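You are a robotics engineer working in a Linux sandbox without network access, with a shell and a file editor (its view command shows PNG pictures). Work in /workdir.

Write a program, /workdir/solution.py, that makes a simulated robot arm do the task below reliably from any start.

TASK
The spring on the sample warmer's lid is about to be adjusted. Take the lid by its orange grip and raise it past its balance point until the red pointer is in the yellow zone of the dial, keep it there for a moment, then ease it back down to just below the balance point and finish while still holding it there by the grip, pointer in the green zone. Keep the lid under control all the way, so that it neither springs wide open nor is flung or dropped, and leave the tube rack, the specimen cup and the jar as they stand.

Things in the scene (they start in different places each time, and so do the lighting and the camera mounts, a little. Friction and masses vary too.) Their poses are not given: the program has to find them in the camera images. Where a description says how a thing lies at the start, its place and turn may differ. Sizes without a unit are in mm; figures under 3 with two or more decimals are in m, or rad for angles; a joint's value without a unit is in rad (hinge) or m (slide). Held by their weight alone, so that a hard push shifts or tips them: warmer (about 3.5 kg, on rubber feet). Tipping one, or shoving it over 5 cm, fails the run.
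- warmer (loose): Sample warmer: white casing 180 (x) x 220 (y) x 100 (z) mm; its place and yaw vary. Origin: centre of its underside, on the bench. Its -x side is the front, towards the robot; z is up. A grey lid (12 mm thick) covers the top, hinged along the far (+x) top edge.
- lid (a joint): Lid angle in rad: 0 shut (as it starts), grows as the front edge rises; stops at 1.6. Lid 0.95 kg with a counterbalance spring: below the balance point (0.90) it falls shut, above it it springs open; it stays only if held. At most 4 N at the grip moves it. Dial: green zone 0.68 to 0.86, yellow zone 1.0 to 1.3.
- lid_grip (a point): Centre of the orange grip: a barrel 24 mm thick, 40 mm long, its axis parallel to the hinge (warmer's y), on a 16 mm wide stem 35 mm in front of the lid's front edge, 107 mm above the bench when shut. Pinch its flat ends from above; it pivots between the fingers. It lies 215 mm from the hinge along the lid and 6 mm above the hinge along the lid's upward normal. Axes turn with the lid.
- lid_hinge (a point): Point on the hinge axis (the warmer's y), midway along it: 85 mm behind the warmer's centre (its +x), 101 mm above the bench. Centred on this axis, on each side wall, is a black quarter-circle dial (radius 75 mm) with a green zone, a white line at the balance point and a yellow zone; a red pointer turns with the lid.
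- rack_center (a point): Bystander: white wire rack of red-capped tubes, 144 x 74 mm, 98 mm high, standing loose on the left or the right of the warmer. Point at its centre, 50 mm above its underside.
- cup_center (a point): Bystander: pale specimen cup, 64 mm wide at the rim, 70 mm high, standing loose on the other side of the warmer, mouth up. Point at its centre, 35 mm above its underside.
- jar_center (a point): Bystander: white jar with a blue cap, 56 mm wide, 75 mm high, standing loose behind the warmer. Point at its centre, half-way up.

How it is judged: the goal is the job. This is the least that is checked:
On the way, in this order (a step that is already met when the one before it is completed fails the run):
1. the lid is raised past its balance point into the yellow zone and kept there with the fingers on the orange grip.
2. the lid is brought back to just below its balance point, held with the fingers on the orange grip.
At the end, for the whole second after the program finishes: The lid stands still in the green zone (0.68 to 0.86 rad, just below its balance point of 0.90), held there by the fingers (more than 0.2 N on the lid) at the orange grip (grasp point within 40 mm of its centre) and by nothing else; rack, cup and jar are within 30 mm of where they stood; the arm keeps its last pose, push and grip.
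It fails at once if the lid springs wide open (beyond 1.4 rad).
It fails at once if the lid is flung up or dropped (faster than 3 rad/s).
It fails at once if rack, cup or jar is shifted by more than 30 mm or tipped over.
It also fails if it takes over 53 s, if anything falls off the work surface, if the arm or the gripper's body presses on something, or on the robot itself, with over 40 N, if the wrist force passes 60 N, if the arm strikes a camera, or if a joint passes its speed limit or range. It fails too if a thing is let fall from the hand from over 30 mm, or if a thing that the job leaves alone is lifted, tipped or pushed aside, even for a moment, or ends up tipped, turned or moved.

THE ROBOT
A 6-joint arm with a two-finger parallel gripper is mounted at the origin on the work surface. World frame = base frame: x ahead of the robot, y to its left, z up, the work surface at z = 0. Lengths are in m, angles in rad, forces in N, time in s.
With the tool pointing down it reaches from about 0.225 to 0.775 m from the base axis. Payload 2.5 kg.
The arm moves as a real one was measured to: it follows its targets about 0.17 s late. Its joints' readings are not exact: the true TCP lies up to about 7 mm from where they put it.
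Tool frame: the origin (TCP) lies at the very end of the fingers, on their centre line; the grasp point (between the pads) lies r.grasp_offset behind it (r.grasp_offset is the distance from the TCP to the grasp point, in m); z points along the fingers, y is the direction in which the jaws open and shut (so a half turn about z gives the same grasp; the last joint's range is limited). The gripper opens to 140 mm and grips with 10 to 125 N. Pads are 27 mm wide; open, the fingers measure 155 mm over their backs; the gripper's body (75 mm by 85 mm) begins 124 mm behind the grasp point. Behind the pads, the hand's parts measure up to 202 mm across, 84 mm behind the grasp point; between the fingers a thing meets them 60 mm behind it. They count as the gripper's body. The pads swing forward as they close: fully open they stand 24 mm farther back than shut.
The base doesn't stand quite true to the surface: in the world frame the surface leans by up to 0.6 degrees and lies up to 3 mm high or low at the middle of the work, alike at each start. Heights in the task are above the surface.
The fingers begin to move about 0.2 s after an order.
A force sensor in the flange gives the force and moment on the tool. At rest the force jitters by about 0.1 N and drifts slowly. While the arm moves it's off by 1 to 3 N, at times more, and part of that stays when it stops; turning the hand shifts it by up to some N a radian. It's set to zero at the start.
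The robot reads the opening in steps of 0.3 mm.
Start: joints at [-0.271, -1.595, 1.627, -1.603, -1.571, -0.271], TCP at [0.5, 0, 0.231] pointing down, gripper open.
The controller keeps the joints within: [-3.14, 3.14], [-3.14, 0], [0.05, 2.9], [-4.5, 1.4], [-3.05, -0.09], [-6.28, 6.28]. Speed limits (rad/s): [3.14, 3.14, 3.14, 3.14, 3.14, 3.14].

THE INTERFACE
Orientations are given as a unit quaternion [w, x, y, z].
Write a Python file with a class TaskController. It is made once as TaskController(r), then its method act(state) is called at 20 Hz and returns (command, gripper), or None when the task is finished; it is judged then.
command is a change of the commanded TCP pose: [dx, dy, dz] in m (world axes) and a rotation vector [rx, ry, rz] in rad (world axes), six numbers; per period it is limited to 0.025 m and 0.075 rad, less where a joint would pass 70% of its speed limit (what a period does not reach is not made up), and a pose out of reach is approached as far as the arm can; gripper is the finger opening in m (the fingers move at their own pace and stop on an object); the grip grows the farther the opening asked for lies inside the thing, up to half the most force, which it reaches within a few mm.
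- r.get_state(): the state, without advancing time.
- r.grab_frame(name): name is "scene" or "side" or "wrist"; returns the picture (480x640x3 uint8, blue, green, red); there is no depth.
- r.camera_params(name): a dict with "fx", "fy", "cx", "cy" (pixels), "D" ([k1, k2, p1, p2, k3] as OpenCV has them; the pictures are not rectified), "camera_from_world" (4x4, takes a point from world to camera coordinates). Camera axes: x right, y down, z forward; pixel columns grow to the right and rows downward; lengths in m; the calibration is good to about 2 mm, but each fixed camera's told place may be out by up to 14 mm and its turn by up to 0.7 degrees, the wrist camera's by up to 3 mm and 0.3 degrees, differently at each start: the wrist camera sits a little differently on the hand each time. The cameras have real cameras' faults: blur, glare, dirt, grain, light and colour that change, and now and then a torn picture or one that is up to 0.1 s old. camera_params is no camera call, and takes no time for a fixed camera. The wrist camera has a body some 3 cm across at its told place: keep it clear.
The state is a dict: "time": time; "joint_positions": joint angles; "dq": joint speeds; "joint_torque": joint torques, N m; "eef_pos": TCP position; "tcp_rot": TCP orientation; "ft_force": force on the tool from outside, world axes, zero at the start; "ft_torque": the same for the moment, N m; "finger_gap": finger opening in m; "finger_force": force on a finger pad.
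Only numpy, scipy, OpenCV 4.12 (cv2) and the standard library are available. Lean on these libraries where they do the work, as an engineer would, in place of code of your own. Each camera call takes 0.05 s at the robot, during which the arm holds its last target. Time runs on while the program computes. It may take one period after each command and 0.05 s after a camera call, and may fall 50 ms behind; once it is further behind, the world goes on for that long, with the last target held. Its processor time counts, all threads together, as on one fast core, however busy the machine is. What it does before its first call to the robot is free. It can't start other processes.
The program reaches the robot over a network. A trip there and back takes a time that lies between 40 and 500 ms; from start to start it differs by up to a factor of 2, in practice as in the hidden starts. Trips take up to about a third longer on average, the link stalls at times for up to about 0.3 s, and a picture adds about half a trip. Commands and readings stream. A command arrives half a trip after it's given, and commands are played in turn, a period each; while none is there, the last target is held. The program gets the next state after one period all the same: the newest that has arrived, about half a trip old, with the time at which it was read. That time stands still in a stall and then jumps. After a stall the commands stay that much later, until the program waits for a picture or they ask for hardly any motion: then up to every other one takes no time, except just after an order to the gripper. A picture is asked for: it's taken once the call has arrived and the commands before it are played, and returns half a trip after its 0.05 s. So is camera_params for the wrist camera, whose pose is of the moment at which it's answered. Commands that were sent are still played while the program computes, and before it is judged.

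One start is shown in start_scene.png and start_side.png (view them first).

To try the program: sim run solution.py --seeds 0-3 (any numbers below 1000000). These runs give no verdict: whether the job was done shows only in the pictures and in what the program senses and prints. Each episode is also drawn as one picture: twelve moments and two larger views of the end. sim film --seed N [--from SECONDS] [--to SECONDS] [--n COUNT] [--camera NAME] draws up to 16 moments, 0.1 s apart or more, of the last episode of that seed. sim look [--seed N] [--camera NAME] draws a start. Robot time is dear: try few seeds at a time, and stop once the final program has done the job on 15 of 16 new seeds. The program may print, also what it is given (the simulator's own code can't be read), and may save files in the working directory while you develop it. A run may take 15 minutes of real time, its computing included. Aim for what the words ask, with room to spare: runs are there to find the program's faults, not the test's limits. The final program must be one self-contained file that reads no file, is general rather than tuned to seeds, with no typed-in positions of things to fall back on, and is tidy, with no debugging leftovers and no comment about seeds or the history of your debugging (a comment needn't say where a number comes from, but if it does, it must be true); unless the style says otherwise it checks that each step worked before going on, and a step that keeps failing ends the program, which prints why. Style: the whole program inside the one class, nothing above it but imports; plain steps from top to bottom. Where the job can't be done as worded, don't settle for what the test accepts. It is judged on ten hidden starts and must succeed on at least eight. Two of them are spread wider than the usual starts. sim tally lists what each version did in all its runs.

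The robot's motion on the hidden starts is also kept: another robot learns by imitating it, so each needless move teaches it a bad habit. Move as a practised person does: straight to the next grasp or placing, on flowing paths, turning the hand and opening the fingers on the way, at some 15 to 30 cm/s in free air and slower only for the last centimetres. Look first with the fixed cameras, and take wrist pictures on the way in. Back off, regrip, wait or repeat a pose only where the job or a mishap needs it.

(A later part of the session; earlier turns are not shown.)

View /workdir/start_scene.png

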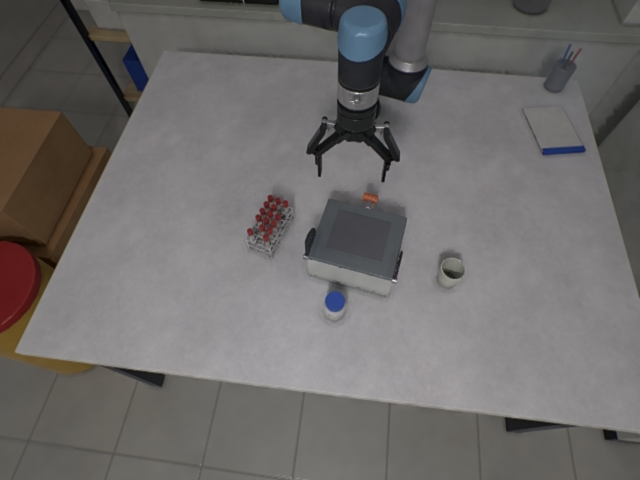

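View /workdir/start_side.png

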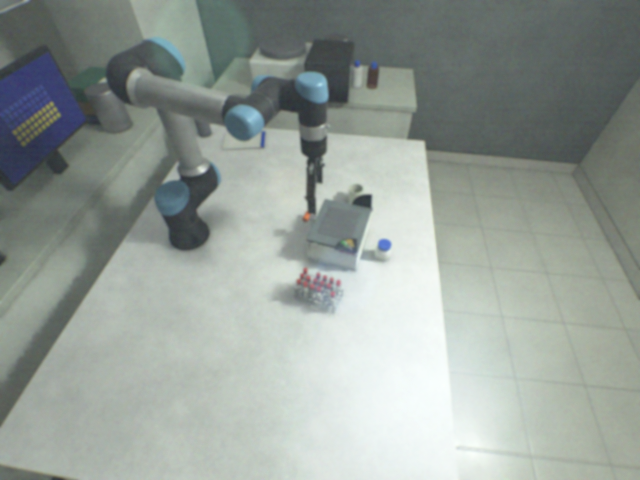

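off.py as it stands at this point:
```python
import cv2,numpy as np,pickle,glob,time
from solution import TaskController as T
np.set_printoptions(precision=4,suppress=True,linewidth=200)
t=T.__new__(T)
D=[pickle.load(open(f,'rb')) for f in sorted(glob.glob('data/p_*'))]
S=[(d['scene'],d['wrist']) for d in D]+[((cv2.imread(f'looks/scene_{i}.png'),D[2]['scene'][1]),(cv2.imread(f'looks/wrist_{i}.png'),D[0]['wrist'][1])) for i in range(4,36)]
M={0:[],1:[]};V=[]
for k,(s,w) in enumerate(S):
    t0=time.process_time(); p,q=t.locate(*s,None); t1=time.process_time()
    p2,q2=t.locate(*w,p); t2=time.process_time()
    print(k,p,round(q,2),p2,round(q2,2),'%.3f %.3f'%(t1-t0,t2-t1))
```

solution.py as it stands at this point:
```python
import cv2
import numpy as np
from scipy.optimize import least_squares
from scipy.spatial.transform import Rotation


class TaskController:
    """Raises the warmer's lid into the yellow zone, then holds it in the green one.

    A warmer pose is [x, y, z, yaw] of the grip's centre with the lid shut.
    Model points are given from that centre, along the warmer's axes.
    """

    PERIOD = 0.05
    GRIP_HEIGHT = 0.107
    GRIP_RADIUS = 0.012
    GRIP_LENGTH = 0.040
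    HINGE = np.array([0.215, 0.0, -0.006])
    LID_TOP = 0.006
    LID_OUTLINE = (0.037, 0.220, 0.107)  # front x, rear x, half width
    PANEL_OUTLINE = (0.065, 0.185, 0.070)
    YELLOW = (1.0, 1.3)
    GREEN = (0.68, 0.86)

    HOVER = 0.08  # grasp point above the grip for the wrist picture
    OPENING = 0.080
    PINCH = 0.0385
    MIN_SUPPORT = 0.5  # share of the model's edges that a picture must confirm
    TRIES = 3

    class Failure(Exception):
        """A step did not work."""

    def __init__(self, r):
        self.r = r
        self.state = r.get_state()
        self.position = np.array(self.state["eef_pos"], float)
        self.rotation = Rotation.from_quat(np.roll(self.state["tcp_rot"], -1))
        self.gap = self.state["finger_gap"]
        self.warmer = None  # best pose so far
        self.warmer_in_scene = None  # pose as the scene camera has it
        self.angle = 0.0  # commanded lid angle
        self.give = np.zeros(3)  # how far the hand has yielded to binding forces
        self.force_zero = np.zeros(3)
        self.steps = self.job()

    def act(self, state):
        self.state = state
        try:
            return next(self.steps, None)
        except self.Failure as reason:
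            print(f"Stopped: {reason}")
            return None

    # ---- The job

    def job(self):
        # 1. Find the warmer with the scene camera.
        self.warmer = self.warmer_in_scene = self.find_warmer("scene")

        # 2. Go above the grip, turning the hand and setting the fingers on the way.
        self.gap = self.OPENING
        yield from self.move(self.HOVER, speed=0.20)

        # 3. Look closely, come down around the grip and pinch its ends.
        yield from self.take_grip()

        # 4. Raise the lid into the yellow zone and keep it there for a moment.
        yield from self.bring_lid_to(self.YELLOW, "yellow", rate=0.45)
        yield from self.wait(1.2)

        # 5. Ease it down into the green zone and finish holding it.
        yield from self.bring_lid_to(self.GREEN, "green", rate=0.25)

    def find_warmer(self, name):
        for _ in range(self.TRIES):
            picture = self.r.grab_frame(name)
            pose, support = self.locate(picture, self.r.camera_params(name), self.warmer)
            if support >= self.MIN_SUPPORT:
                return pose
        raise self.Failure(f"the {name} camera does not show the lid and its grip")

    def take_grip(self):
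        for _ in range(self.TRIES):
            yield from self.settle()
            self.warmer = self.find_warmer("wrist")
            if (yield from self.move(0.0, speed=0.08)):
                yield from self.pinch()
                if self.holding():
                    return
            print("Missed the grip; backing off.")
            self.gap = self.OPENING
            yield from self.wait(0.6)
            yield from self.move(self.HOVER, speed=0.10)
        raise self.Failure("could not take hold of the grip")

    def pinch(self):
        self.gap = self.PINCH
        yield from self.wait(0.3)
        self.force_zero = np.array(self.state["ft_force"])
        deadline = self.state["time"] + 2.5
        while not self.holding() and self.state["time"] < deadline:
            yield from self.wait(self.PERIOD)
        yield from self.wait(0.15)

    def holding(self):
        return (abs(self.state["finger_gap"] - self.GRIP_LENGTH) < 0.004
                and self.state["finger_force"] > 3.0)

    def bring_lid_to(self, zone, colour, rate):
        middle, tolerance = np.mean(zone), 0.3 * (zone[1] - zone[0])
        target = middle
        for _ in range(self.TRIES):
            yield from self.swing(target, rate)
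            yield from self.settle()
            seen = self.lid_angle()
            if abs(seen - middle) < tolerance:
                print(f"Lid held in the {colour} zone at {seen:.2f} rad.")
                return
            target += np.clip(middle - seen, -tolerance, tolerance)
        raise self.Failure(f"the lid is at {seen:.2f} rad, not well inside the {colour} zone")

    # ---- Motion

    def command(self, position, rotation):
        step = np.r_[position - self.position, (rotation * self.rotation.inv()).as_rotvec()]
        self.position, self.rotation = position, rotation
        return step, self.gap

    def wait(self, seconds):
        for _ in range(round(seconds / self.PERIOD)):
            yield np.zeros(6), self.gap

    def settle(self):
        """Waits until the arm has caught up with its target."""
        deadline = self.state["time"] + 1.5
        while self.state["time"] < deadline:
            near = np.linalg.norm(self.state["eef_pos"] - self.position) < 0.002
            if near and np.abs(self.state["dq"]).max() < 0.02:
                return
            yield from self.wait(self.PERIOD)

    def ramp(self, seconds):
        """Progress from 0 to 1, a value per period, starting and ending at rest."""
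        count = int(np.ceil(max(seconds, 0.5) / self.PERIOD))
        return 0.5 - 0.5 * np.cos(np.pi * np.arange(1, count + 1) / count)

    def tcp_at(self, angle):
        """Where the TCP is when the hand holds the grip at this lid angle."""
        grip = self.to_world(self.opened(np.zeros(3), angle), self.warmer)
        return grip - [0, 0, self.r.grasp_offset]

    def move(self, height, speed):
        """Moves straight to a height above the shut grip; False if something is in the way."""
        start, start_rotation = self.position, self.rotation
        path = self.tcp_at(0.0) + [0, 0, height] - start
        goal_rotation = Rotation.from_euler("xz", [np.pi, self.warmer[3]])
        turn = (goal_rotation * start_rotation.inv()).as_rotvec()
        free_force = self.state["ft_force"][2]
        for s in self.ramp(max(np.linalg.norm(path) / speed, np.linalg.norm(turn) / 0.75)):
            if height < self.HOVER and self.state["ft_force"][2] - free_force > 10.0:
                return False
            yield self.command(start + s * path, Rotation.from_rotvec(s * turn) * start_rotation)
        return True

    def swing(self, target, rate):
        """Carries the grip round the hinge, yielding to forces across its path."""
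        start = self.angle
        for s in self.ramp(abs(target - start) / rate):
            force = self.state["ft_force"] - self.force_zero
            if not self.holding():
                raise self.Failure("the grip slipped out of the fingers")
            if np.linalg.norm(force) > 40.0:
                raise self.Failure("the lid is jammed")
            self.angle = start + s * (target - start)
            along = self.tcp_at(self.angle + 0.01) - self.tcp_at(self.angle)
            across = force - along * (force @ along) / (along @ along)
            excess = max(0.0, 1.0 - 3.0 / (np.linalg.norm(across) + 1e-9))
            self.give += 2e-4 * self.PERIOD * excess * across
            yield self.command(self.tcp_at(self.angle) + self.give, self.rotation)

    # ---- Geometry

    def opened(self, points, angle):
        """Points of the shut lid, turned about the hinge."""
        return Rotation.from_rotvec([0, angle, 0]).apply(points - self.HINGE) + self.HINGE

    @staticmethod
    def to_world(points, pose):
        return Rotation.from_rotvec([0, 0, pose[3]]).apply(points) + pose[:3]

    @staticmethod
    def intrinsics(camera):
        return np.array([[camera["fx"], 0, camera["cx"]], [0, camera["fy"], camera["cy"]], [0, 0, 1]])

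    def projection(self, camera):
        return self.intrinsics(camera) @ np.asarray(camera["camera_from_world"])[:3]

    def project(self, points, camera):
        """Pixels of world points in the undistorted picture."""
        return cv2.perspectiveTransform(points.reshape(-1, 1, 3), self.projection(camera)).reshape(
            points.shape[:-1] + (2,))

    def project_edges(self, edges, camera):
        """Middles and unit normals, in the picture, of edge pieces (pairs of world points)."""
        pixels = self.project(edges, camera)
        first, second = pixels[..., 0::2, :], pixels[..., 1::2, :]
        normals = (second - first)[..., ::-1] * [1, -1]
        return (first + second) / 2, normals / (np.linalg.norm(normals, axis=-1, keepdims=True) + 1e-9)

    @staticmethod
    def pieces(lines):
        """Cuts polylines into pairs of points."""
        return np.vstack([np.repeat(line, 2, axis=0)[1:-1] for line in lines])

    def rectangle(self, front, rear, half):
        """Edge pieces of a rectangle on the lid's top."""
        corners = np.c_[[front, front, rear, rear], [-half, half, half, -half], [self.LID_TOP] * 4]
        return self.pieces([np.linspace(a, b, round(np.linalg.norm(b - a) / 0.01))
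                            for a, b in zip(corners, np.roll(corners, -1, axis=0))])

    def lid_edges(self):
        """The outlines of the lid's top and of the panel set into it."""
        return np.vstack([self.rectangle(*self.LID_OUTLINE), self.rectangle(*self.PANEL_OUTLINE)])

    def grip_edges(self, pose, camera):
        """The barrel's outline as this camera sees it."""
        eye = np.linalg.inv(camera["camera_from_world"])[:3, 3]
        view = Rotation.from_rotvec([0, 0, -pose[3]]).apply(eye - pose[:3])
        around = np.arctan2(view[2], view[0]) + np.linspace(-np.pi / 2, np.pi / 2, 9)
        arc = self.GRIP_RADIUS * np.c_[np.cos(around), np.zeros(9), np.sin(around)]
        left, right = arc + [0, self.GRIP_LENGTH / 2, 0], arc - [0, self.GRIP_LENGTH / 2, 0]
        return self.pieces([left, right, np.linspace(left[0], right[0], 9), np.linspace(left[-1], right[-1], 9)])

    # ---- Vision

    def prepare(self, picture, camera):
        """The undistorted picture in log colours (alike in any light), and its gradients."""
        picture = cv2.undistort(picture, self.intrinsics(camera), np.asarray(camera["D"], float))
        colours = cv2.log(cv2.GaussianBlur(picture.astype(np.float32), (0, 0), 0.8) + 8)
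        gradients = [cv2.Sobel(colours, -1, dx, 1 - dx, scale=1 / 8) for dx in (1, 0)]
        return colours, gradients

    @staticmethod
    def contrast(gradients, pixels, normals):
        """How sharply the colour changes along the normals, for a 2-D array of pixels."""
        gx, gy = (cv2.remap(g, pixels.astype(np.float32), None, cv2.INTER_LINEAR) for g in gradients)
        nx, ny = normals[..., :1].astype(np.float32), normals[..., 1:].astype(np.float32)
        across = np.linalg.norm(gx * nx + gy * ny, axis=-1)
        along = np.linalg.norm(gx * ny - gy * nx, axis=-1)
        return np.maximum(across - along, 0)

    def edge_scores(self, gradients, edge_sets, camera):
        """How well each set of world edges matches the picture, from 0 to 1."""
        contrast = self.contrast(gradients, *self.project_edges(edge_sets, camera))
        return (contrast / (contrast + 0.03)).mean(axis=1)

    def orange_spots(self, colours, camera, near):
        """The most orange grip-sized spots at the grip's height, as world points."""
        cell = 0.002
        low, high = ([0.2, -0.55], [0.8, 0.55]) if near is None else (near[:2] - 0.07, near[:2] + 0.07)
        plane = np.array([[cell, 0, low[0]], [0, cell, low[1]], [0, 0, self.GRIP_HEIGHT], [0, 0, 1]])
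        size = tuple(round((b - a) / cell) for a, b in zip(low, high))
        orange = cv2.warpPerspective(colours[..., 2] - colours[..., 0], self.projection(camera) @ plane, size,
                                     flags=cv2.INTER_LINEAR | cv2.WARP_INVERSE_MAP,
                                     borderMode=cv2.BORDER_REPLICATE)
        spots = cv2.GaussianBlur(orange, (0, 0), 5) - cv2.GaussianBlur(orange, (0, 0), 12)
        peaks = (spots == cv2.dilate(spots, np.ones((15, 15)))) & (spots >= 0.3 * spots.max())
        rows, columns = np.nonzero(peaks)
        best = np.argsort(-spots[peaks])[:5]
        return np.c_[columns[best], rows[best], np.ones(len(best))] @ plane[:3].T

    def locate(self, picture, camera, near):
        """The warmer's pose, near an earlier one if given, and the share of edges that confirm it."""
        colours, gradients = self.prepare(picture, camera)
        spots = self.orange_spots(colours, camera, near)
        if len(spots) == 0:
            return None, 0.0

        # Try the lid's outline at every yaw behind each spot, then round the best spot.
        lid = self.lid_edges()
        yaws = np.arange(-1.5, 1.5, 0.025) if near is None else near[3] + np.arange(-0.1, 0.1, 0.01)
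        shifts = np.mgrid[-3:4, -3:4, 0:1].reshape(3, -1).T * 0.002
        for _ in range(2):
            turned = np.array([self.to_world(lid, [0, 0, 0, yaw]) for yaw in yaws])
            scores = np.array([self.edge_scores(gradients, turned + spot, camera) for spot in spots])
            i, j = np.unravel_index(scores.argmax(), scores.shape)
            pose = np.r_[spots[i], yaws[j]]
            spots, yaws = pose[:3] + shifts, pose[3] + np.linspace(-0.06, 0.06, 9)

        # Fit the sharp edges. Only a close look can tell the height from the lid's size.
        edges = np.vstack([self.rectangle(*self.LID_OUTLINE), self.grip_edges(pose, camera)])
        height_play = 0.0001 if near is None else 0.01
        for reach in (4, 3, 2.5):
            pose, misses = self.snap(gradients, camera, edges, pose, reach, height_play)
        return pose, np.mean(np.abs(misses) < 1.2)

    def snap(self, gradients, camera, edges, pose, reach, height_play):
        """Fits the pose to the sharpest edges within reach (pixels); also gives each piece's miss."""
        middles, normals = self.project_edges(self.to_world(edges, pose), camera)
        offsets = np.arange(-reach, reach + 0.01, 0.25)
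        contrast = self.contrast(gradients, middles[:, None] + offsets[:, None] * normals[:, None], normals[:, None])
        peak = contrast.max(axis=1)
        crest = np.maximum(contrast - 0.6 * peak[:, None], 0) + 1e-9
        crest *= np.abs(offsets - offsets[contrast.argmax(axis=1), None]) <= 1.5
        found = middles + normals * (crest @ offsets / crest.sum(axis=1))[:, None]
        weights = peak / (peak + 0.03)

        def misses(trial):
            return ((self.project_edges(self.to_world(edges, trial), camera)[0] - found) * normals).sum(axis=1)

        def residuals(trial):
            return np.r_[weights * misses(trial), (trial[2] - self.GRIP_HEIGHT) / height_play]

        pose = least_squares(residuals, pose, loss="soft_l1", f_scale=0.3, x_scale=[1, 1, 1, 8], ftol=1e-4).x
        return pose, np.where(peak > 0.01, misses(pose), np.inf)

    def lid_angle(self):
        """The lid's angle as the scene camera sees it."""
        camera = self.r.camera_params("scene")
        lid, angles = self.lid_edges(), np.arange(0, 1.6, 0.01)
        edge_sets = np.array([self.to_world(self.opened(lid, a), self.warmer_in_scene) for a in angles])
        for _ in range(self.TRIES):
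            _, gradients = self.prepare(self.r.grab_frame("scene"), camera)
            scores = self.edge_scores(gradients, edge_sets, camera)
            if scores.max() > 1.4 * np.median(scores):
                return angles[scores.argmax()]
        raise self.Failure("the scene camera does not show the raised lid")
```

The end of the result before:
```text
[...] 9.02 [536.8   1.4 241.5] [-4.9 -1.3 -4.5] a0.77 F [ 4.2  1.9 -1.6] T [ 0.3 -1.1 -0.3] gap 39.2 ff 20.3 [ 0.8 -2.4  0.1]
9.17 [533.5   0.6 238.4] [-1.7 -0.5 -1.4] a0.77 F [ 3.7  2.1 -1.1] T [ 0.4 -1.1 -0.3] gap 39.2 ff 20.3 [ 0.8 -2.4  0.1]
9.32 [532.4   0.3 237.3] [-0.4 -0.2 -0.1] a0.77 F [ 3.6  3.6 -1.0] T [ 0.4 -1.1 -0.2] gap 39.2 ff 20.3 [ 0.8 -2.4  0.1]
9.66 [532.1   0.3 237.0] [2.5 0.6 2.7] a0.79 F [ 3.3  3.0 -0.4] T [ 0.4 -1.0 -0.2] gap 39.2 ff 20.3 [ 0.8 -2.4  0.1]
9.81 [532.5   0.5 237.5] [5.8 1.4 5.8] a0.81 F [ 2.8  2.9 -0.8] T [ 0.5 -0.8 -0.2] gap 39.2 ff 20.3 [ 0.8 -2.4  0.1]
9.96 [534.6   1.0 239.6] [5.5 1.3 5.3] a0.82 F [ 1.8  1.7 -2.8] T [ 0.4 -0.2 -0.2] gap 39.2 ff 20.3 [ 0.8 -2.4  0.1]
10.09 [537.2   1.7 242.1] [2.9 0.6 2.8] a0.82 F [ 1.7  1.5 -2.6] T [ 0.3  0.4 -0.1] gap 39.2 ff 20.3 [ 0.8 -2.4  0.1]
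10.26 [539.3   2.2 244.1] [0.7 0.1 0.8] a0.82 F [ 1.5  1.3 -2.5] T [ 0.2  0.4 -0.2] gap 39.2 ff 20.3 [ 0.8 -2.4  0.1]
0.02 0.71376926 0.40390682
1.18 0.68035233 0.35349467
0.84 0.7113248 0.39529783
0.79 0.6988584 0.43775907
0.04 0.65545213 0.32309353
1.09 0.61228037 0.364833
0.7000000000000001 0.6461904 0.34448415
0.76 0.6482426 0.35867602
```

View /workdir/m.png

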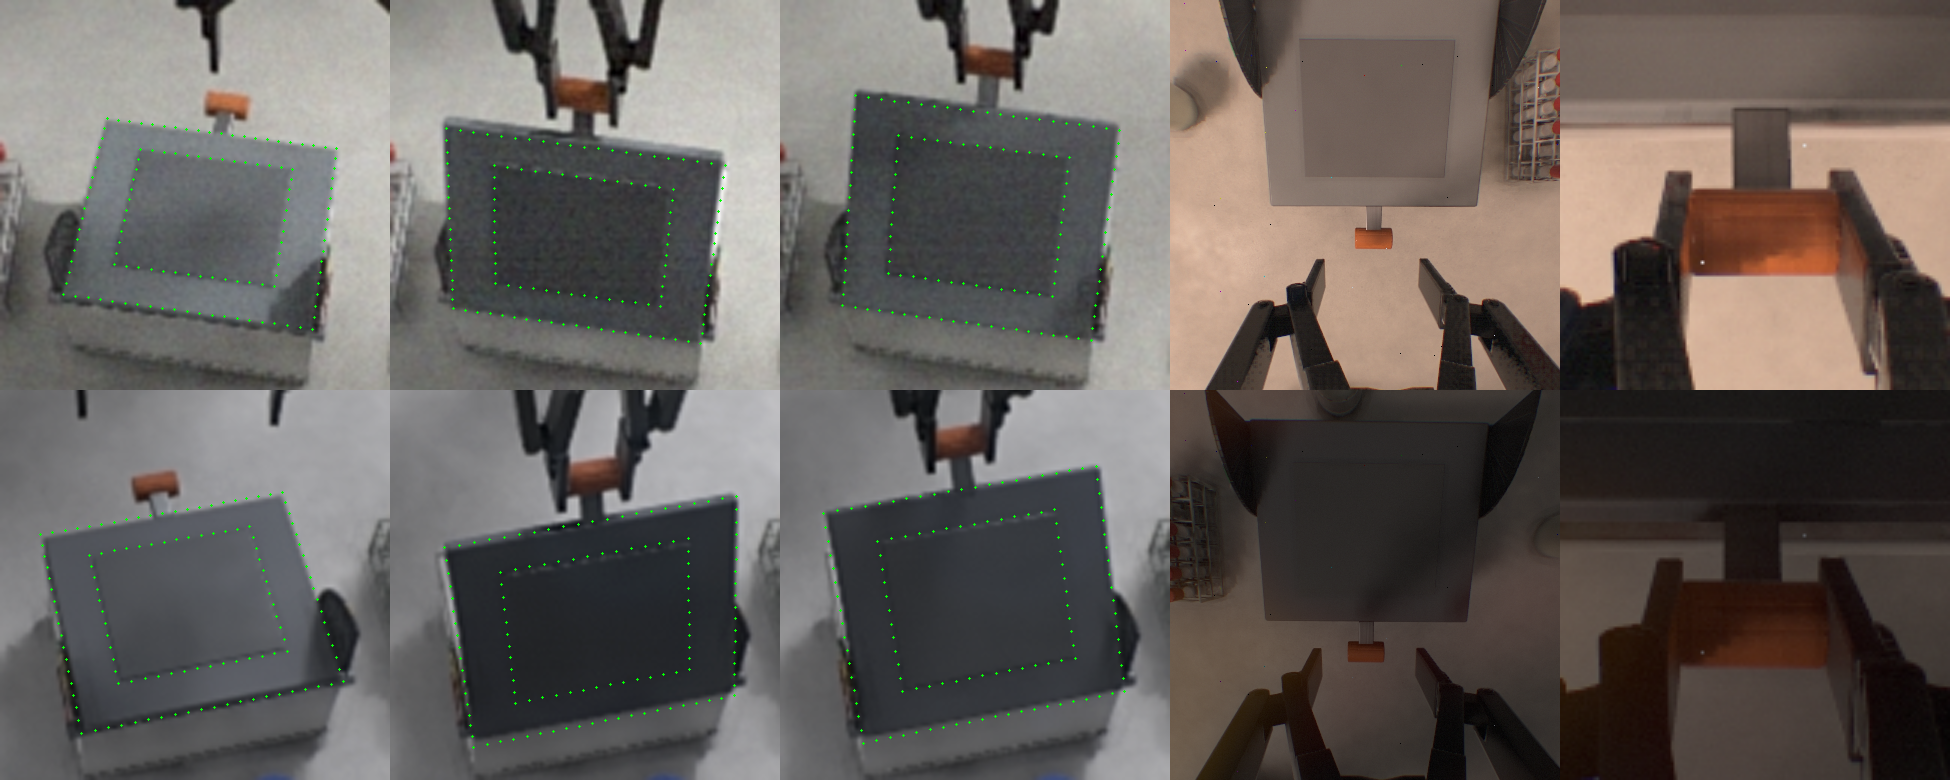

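```bash
cd /workdir; cat > solution.py <<'E'
import cv2
import numpy as np
from scipy.optimize import least_squares
from scipy.spatial.transform import Rotation


class TaskController:
    """Raises the warmer's lid into the yellow zone, then holds it in the green one.

    A pose is [x, y, z, yaw, lid angle], where x, y, z is the grip's centre with the lid shut.
    Model points are given from that centre, along the warmer's axes, with the lid shut.
    """

    PERIOD = 0.05
    GRIP_HEIGHT = 0.107
    GRIP_RADIUS = 0.012
    GRIP_LENGTH = 0.040
    HINGE = np.array([0.215, 0.0, -0.006])
    LID_TOP = 0.006
    LID_OUTLINE = (0.037, 0.220, 0.107)  # front x, rear x, half width
    PANEL_OUTLINE = (0.065, 0.185, 0.070)  # the panel set into the lid's top
    YELLOW = (1.0, 1.3)
    GREEN = (0.68, 0.86)

    HOVER = 0.10  # grasp point above the grip for the wrist picture
    OPENING = 0.080
    PINCH = 0.0385  # about 20 N: holds the grip and lets it pivot
    BUMP_FORCE = 10.0
    JAM_FORCE = 35.0
    FORCE_NOISE = 3.0
    COMPLIANCE = 2e-4  # m/s of yielding per N
    MIN_SUPPORT = 0.6  # share of the model's edges that a picture must confirm
    TRIES = 3

    class Failure(Exception):
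        """A step did not work."""

    def __init__(self, r):
        self.r = r
        self.state = r.get_state()
        self.position = np.array(self.state["eef_pos"], float)  # commanded TCP pose and opening
        self.rotation = Rotation.from_quat(np.roll(self.state["tcp_rot"], -1))
        self.gap = self.state["finger_gap"]
        self.warmer = None  # best pose so far
        self.angle = 0.0  # commanded lid angle
        self.give = np.zeros(3)  # how far the hand has yielded to binding forces
        self.force_zero = np.zeros(3)
        self.steps = self.job()

    def act(self, state):
        self.state = state
        try:
            return next(self.steps, None)
        except self.Failure as reason:
            print(f"Stopped: {reason}.")
            return None

    # ---- The job

    def job(self):
        # 1. Find the warmer with the scene camera, or with another if its view is blocked.
        self.find_warmer(["scene", "side", "wrist"])

        # 2. Go above the grip, turning the hand and setting the fingers on the way.
        self.gap = self.OPENING
        yield from self.move(self.HOVER, speed=0.18)

        # 3. Look closely, come down around the grip and pinch its ends.
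        yield from self.take_grip()

        # 4. Raise the lid into the yellow zone and keep it there for a moment.
        yield from self.bring_lid_to(self.YELLOW, "yellow", rate=0.5)
        yield from self.wait(1.2)

        # 5. Ease it down into the green zone and finish holding it.
        yield from self.bring_lid_to(self.GREEN, "green", rate=0.25)

    def find_warmer(self, cameras):
        for name in cameras * self.TRIES:
            pose, support = self.locate(self.r.grab_frame(name), self.r.camera_params(name), self.warmer)
            if support >= self.MIN_SUPPORT:
                self.warmer = pose
                return
        raise self.Failure(f"the shut lid and its grip were not found in the {' or '.join(cameras)} pictures")

    def take_grip(self):
        for _ in range(self.TRIES):
            yield from self.settle(0.0015)
            self.find_warmer(["wrist"])
            if (yield from self.move(0.0, speed=0.10)):
                yield from self.pinch()
                if self.holding():
                    return
            print("Missed the grip; backing off.")
            if self.gap != self.OPENING:
                self.gap = self.OPENING
                yield from self.wait(0.4)
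            yield from self.move(self.HOVER, speed=0.15)
        raise self.Failure("could not take hold of the grip")

    def pinch(self):
        self.force_zero = np.array(self.state["ft_force"])
        self.gap = self.PINCH
        deadline = self.state["time"] + 2.0
        while not self.holding() and self.state["time"] < deadline:
            yield from self.wait(self.PERIOD)
        yield from self.wait(0.1)

    def holding(self):
        return abs(self.state["finger_gap"] - self.GRIP_LENGTH) < 0.004 and self.state["finger_force"] > 3.0

    def bring_lid_to(self, zone, colour, rate):
        middle, tolerance = np.mean(zone), (zone[1] - zone[0]) / 3
        target = middle
        for _ in range(self.TRIES):
            yield from self.swing(target, rate)
            yield from self.settle(0.004)
            self.check_hold()
            angle = self.lid_angle()
            if abs(angle - middle) < tolerance:
                print(f"Lid held in the {colour} zone at {angle:.2f} rad.")
                return
            target = np.clip(target + middle - angle, middle - tolerance, middle + tolerance)
        raise self.Failure(f"the lid is at {angle:.2f} rad, not well inside the {colour} zone")

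    def check_hold(self):
        if not self.holding():
            raise self.Failure("the grip slipped out of the fingers")
        if np.linalg.norm(self.state["ft_force"] - self.force_zero) > self.JAM_FORCE:
            raise self.Failure("the lid is jammed")

    def lid_angle(self):
        """The held lid's angle from a wrist picture or, if that is unclear, from where the hand is."""
        pose, support = self.locate_raised(self.r.grab_frame("wrist"), self.r.camera_params("wrist"))
        if support >= self.MIN_SUPPORT:
            return pose[4]
        print("The raised lid is unclear in the picture; taking its angle from the hand.")
        hand = self.r.get_state()["eef_pos"]
        return min(np.arange(0, 1.6, 0.01), key=lambda angle: np.linalg.norm(self.tcp_at(angle) - hand))

    # ---- Motion

    def command(self, position, rotation):
        step = np.r_[position - self.position, (rotation * self.rotation.inv()).as_rotvec()]
        self.position, self.rotation = position, rotation
        return step, self.gap

    def wait(self, seconds):
        for _ in range(round(seconds / self.PERIOD)):
            yield np.zeros(6), self.gap

    def settle(self, distance):
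        """Waits until the arm is within this distance of its target."""
        deadline = self.state["time"] + 1.5
        while np.linalg.norm(self.state["eef_pos"] - self.position) > distance and self.state["time"] < deadline:
            yield from self.wait(self.PERIOD)

    def ramp(self, seconds):
        """Progress from 0 to 1, a value per period, starting and ending at rest."""
        count = int(np.ceil(max(seconds, 0.5) / self.PERIOD))
        return 0.5 - 0.5 * np.cos(np.pi * np.arange(1, count + 1) / count)

    def tcp_at(self, angle):
        """Where the TCP is when the hand, pointing down, holds the grip at this lid angle."""
        return self.place(np.zeros(3), np.r_[self.warmer[:4], angle]) - [0, 0, self.r.grasp_offset]

    def move(self, height, speed):
        """Moves straight to a height above the shut grip; False if it bumps on the way down to it."""
        start, start_rotation = self.position, self.rotation
        path = self.tcp_at(0.0) + [0, 0, height] - start
        turn = (Rotation.from_euler("xz", [np.pi, self.warmer[3]]) * start_rotation.inv()).as_rotvec()
        free_force = self.state["ft_force"][2]
        for s in self.ramp(max(np.linalg.norm(path) / speed, np.linalg.norm(turn) / 0.7)):
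            if height < self.HOVER and self.state["ft_force"][2] - free_force > self.BUMP_FORCE:
                return False
            yield self.command(start + s * path, Rotation.from_rotvec(s * turn) * start_rotation)
        return True

    def swing(self, target, rate):
        """Carries the grip round the hinge, yielding to forces across its path."""
        start = self.angle
        for s in self.ramp(abs(target - start) / rate):
            self.check_hold()
            self.angle = start + s * (target - start)
            on_arc = self.tcp_at(self.angle)
            along = self.tcp_at(self.angle + 0.01) - on_arc
            force = self.state["ft_force"] - self.force_zero
            across = force - along * (force @ along) / (along @ along)
            size = np.linalg.norm(across)
            if size > self.FORCE_NOISE:
                self.give += self.COMPLIANCE * self.PERIOD * (size - self.FORCE_NOISE) * across / size
            yield self.command(on_arc + self.give, self.rotation)

    # ---- The lid's model: edges are short pieces, each two points in a row

    def place(self, points, pose):
        """Model points in the world."""
        opened = Rotation.from_rotvec([0, pose[4], 0]).apply(points - self.HINGE) + self.HINGE
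        return Rotation.from_rotvec([0, 0, pose[3]]).apply(opened) + pose[:3]

    @staticmethod
    def pieces(lines):
        return np.vstack([np.repeat(line, 2, axis=0)[1:-1] for line in lines])

    def rectangle(self, front, rear, half):
        corners = np.c_[[front, front, rear, rear], [-half, half, half, -half], [self.LID_TOP] * 4]
        return self.pieces([np.linspace(a, b, round(np.linalg.norm(b - a) / 0.01))
                            for a, b in zip(corners, np.roll(corners, -1, axis=0))])

    def grip_outline(self, pose, camera):
        """The barrel's outline as this camera sees it."""
        eye = np.linalg.inv(camera["camera_from_world"])[:3, 3]
        view = Rotation.from_euler("ZY", pose[3:]).inv().apply(eye - self.place(np.zeros(3), pose))
        around = np.arctan2(view[2], view[0]) + np.linspace(-np.pi / 2, np.pi / 2, 9)
        arc = self.GRIP_RADIUS * np.c_[np.cos(around), np.zeros(9), np.sin(around)]
        left, right = arc + [0, self.GRIP_LENGTH / 2, 0], arc - [0, self.GRIP_LENGTH / 2, 0]
        return self.pieces([left, right, np.linspace(left[0], right[0], 9), np.linspace(left[-1], right[-1], 9)])

    # ---- Vision

    def locate(self, picture, camera, near):
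        """The shut lid's pose, near an earlier one if given, and the share of edges that confirm it."""
        colours, gradients = self.prepare(picture, camera)
        spots = self.orange_spots(colours, camera, near)
        if len(spots) == 0:
            return None, 0.0
        yaws = np.arange(-1.5, 1.5, 0.025) if near is None else near[3] + np.linspace(-0.1, 0.1, 21)
        pose = self.search(gradients, camera, spots, yaws, [0.0])
        places = pose[:3] + 0.002 * np.mgrid[-3:4, -3:4, 0:1].reshape(3, -1).T
        pose = self.search(gradients, camera, places, pose[3] + np.linspace(-0.06, 0.06, 9), [0.0])
        return self.refine(gradients, camera, pose, play=[0.1, 0.1, 0.005, 1.0, 0.001])

    def locate_raised(self, picture, camera):
        """The same for the lid in the hand."""
        _, gradients = self.prepare(picture, camera)
        places = self.warmer[:3] + 0.002 * np.mgrid[-1:2, -1:2, -1:2].reshape(3, -1).T
        pose = self.search(gradients, camera, places, [self.warmer[3]], self.angle + np.linspace(-0.15, 0.15, 21))
        return self.refine(gradients, camera, pose, play=[0.005, 0.005, 0.005, 1.0, 1.0])

    @staticmethod
    def intrinsics(camera):
        return np.array([[camera["fx"], 0, camera["cx"]], [0, camera["fy"], camera["cy"]], [0, 0, 1]])

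    def projection(self, camera):
        return self.intrinsics(camera) @ np.asarray(camera["camera_from_world"])[:3]

    def project(self, edges, camera):
        """Middles and unit normals of world edges in the undistorted picture."""
        pixels = cv2.perspectiveTransform(edges.reshape(-1, 1, 3), self.projection(camera))
        pixels = pixels.reshape(edges.shape[:-1] + (2,))
        first, second = pixels[..., 0::2, :], pixels[..., 1::2, :]
        normals = (second - first)[..., ::-1] * [1, -1]
        return (first + second) / 2, normals / (np.linalg.norm(normals, axis=-1, keepdims=True) + 1e-9)

    def prepare(self, picture, camera):
        """The undistorted picture in log colours, which evens out the light, and its gradients."""
        picture = cv2.undistort(picture, self.intrinsics(camera), np.asarray(camera["D"], float))
        colours = cv2.log(cv2.GaussianBlur(picture.astype(np.float32), (0, 0), 0.8) + 8)
        return colours, [cv2.Sobel(colours, -1, dx, 1 - dx, scale=1 / 8) for dx in (1, 0)]

    @staticmethod
    def contrast(gradients, pixels, normals):
        """How sharply the colour changes along the normals, for a 2-D array of pixels."""
        gx, gy = (cv2.remap(g, pixels.astype(np.float32), None, cv2.INTER_LINEAR) for g in gradients)
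        nx, ny = normals[..., :1], normals[..., 1:]
        across = np.linalg.norm(gx * nx + gy * ny, axis=-1)
        along = np.linalg.norm(gx * ny - gy * nx, axis=-1)
        return np.maximum(across - along, 0)

    @staticmethod
    def clarity(contrast):
        """From 0 to 1, so that a few very strong edges do not outweigh the rest."""
        return contrast / (contrast + 0.03)

    def orange_spots(self, colours, camera, near):
        """The most orange grip-sized spots within reach (or near a pose), as points at the grip's height."""
        cell = 0.002
        low, high = ([0.2, -0.55], [0.8, 0.55]) if near is None else (near[:2] - 0.07, near[:2] + 0.07)
        plane = np.array([[cell, 0, low[0]], [0, cell, low[1]], [0, 0, self.GRIP_HEIGHT], [0, 0, 1]])
        size = tuple(round((b - a) / cell) for a, b in zip(low, high))
        orange = cv2.warpPerspective(colours[..., 2] - colours[..., 0], self.projection(camera) @ plane, size,
                                     flags=cv2.INTER_LINEAR | cv2.WARP_INVERSE_MAP,
                                     borderMode=cv2.BORDER_REPLICATE)
        spots = cv2.GaussianBlur(orange, (0, 0), 5) - cv2.GaussianBlur(orange, (0, 0), 12)
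        peaks = (spots == cv2.dilate(spots, np.ones((15, 15)))) & (spots > 0.3 * spots.max())
        rows, columns = np.nonzero(peaks)
        best = np.argsort(-spots[peaks])[:5]
        return np.c_[columns[best], rows[best], np.ones(len(best))] @ plane[:3].T

    def search(self, gradients, camera, places, yaws, angles):
        """The pose, among all combinations, at which the lid's top best matches the picture."""
        edges = np.vstack([self.rectangle(*self.LID_OUTLINE), self.rectangle(*self.PANEL_OUTLINE)])
        turns = [(yaw, angle) for yaw in yaws for angle in angles]
        scores = []
        for turn in turns:
            placed = self.place(edges, np.r_[0, 0, 0, turn]) + places[:, None]
            scores.append(self.clarity(self.contrast(gradients, *self.project(placed, camera))).mean(axis=1))
        i, j = np.unravel_index(np.argmax(scores), np.shape(scores))
        return np.r_[places[j], turns[i]]

    def refine(self, gradients, camera, guess, play):
        """Fits the outlines of lid and grip; play says how far each part of the guess may be out."""
        edges = np.vstack([self.rectangle(*self.LID_OUTLINE), self.grip_outline(guess, camera)])

        def misses(pose):
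            return ((self.project(self.place(edges, pose), camera)[0] - found) * normals).sum(axis=1)

        def residuals(pose):
            return np.r_[self.clarity(contrast) * misses(pose), (pose - guess) / play]

        fit = guess
        for reach in (4.0, 3.0, 2.5):
            middles, normals = self.project(self.place(edges, fit), camera)
            found, contrast = self.sharpest(gradients, middles, normals, reach)
            fit = least_squares(residuals, fit, loss="soft_l1", f_scale=0.3, x_scale="jac", ftol=1e-4).x
        in_view = np.all((middles > 0) & (middles < gradients[0].shape[1::-1]), axis=1)
        confirmed = in_view & (np.abs(misses(fit)) < 1.2) & (contrast > 0.01)
        return fit, confirmed.sum() / max(in_view.sum(), 0.75 * len(in_view))

    def sharpest(self, gradients, middles, normals, reach):
        """The sharpest edge within reach (in pixels) along each normal, and its contrast."""
        offsets = np.arange(-reach, reach + 0.01, 0.25)
        pixels = middles[:, None] + offsets[:, None] * normals[:, None]
        contrast = self.contrast(gradients, pixels, normals[:, None])
        peak = contrast.max(axis=1)
        crest = np.maximum(contrast - 0.6 * peak[:, None], 0) + 1e-9
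        crest *= np.abs(offsets - offsets[contrast.argmax(axis=1), None]) <= 1.5
        return middles + normals * (crest @ offsets / crest.sum(axis=1))[:, None], peak
E
python3 off.py; cat > off2.py <<'E'
exec(open('off.py').read().split('M={')[0])
for d in D:
    for c in ('scene','side','wrist'): print(c,*t.locate(*d[c],None))
for f in sorted(glob.glob('data/r_*')):
    L=pickle.load(open(f,'rb')); t.warmer=np.r_[L['fits'][1][0][:4],0]; t.angle=L['st'][-1][2]
    t0=time.process_time();print(t.warmer,t.angle,*t.locate_raised(*L['end']['wrist']),time.process_time()-t0)
E
python3 off2.py
```

```text
0 [ 0.4696  0.0274  0.1154 -0.198   0.0001] 0.87 [ 0.4565  0.0243  0.1079 -0.2153 -0.    ] 0.92 0.066 0.031
1 [ 0.4341 -0.0518  0.115   0.0456  0.    ] 0.75 [ 0.4232 -0.0688  0.1077  0.0187 -0.0001] 0.9 0.052 0.034
2 [ 0.4314 -0.0679  0.1187 -0.0315 -0.    ] 0.82 [ 0.4364 -0.0727  0.1079 -0.0407 -0.0001] 0.82 0.054 0.030
3 [ 0.4826 -0.0139  0.1058  0.2675 -0.    ] 0.68 [ 0.4692 -0.0139  0.108   0.2595 -0.    ] 0.82 0.052 0.030
4 [ 0.4336  0.0093  0.1045 -0.1505 -0.0001] 0.84 [ 0.435   0.0225  0.1053 -0.1723 -0.    ] 0.81 0.053 0.031
5 [0.4944 0.0223 0.1269 0.0765 0.    ] 0.77 [ 0.5066  0.0093  0.1067  0.0672 -0.0001] 0.83 0.054 0.030
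6 [ 0.4715 -0.0028  0.1168  0.0875 -0.0001] 0.87 [0.4749 0.005  0.11   0.0392 0.    ] 0.82 0.055 0.032
7 [ 0.4452  0.1774  0.1756 -0.5906  0.0002] 0.74 [ 0.4322  0.1634  0.108  -0.6171  0.0001] 0.77 0.058 0.033
8 [ 0.4372  0.0793  0.1131 -0.2387 -0.    ] 0.78 [ 0.4252  0.0597  0.1089 -0.2443 -0.0001] 0.85 0.053 0.029
9 [ 0.4089 -0.2012  0.1495  0.3922  0.0001] 0.81 [ 0.3983 -0.2053  0.111   0.3844  0.    ] 0.68 0.053 0.031
10 [ 0.4231  0.0376  0.148  -0.2607 -0.    ] 0.84 [ 0.4357  0.0377  0.1071 -0.2734 -0.    ] 0.75 0.049 0.028
11 [ 0.4379  0.0583  0.1103 -0.7572  0.    ] 0.75 [ 0.4337  0.051   0.1063 -0.7426 -0.0001] 0.79 0.050 0.029
12 [ 0.4042  0.208   0.1141 -0.0009 -0.    ] 0.85 [0.3514 0.1783 0.1174 0.0084 0.    ] 0.35 0.049 0.035
13 [ 0.4488  0.1107  0.093   0.3877 -0.0001] 0.79 [ 0.4623  0.1058  0.1091  0.3418 -0.    ] 0.71 0.051 0.032
14 [ 0.4594  0.0212  0.142  -0.0644  0.0001] 0.8 [ 0.4697  0.0149  0.1069 -0.0647  0.    ] 0.87 0.054 0.031
15 [ 0.4533  0.1914  0.1555 -0.1612  0.    ] 0.8 [ 0.4495  0.2022  0.112  -0.1875 -0.    ] 0.73 0.055 0.032
16 [ 0.4472 -0.0493  0.1132 -0.3168  0.0001] 0.72 [ 0.4624 -0.0593  0.1082 -0.3487 -0.0001] 0.79 0.054 0.029
17 [ 0.4263 -0.1041  0.1191 -0.0099 -0.    ] 0.76 [ 0.4138 -0.0965  0.1114 -0.0804 -0.0001] 0.64 0.049 0.034
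18 [ 0.4419  0.1042  0.119  -0.1843 -0.0001] 0.89 [ 0.4421  0.0875  0.1109 -0.1862 -0.0001] 0.83 0.057 0.029
19 [ 0.3907  0.2065  0.1143 -0.1095 -0.0001] 0.75 [ 0.4019  0.2164  0.1108 -0.1491  0.    ] 0.5 0.051 0.032
20 [ 0.4407 -0.012   0.1278  0.147   0.    ] 0.82 [ 0.4551 -0.0022  0.1096  0.0946 -0.0001] 0.77 0.053 0.030
21 [ 0.4733  0.0814  0.1488 -0.1695  0.0001] 0.78 [ 0.4823  0.0973  0.1075 -0.2751 -0.    ] 0.9 0.054 0.031
22 [ 0.4468 -0.0698  0.1194 -0.3889  0.    ] 0.81 [ 0.446  -0.0987  0.1056 -0.3682 -0.    ] 0.69 0.053 0.030
23 [ 0.4603  0.0381  0.1261 -0.4433  0.    ] 0.68 [ 0.4286  0.0084  0.109  -0.4139  0.    ] 0.87 0.052 0.029
24 [ 0.427  -0.1261  0.1279  0.0006 -0.0001] 0.87 [ 0.4386 -0.133   0.107  -0.0023 -0.0001] 0.71 0.052 0.032
25 [ 0.4291 -0.1854  0.1186 -0.1641  0.0001] 0.65 [ 0.4281 -0.2156  0.1055 -0.1019  0.    ] 0.89 0.054 0.030
26 [ 0.4235 -0.0291  0.1105  0.5252 -0.0001] 0.73 [ 0.4259 -0.0522  0.1067  0.4865 -0.    ] 0.85 0.053 0.031
27 [ 0.4637  0.0181  0.1083  0.0111 -0.    ] 0.8 [ 0.4544 -0.0088  0.1057  0.0534 -0.    ] 0.83 0.053 0.032
28 [ 0.4617  0.1402  0.1487 -0.5767  0.    ] 0.72 [ 0.4318  0.1473  0.1066 -0.594  -0.    ] 0.69 0.056 0.034
29 [ 0.429   0.0993  0.1098 -0.4931  0.0001] 0.85 [ 0.4219  0.0689  0.1094 -0.4748  0.    ] 0.82 0.048 0.030
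30 [ 0.4376 -0.07    0.1211 -0.1288  0.    ] 0.74 [ 0.4198 -0.0703  0.1053 -0.1618 -0.    ] 0.82 0.054 0.033
31 [ 0.4657 -0.1952  0.1004 -0.1864 -0.    ] 0.67 [ 0.4587 -0.1995  0.107  -0.2478 -0.    ] 0.77 0.054 0.032
32 [ 0.4521  0.0335  0.1403  0.4123 -0.    ] 0.79 [ 0.4635  0.0286  0.1089  0.3625 -0.0001] 0.88 0.055 0.030
33 [ 0.4418 -0.0751  0.118   0.0124 -0.    ] 0.77 [ 0.4528 -0.0911  0.1082  0.002  -0.    ] 0.76 0.048 0.034
34 [ 0.4261  0.1294  0.1567 -0.1612  0.0001] 0.7 [ 0.4252  0.1363  0.109  -0.1462 -0.    ] 0.66 0.054 0.038
35 [ 0.4412  0.0287  0.1406  0.2918 -0.    ] 0.82 [ 0.4318  0.0372  0.1076  0.26   -0.0001] 0.79 0.054 0.032
scene [ 0.4696  0.0274  0.1154 -0.198   0.0001] 0.8679245283018868
side [ 0.4616  0.0305  0.092  -0.248  -0.    ] 0.6037735849056604
wrist [ 0.4565  0.0243  0.1079 -0.2154 -0.    ] 0.9245283018867925
scene [ 0.4341 -0.0518  0.115   0.0456  0.    ] 0.7547169811320755
side [ 0.4386 -0.0609  0.107   0.0318 -0.0001] 0.7547169811320755
wrist [ 0.4232 -0.0688  0.1077  0.0187 -0.0001] 0.8867924528301887
scene [ 0.4314 -0.0679  0.1187 -0.0315 -0.    ] 0.8207547169811321
side [ 0.4316 -0.0684  0.1027 -0.0556 -0.    ] 0.6698113207547169
wrist [ 0.4364 -0.0727  0.1079 -0.0407 -0.0001] 0.8113207547169812
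scene [ 0.4826 -0.0139  0.1058  0.2675 -0.    ] 0.6792452830188679
side [ 0.4691 -0.0153  0.0971  0.2199 -0.    ] 0.5471698113207547
wrist [ 0.4692 -0.0139  0.108   0.2595 -0.    ] 0.8207547169811321
[ 0.4355 -0.0731  0.1064 -0.0417  0.    ] 0.7160000000000001 [ 0.4364 -0.0739  0.1064 -0.0395  0.712 ] 0.839622641509434 0.0378516499999999
[ 0.4684 -0.0141  0.1077  0.2591  0.    ] 0.824 [ 0.4681 -0.0127  0.1068  0.2503  0.8139] 0.8301886792452831 0.03642436999999976
```

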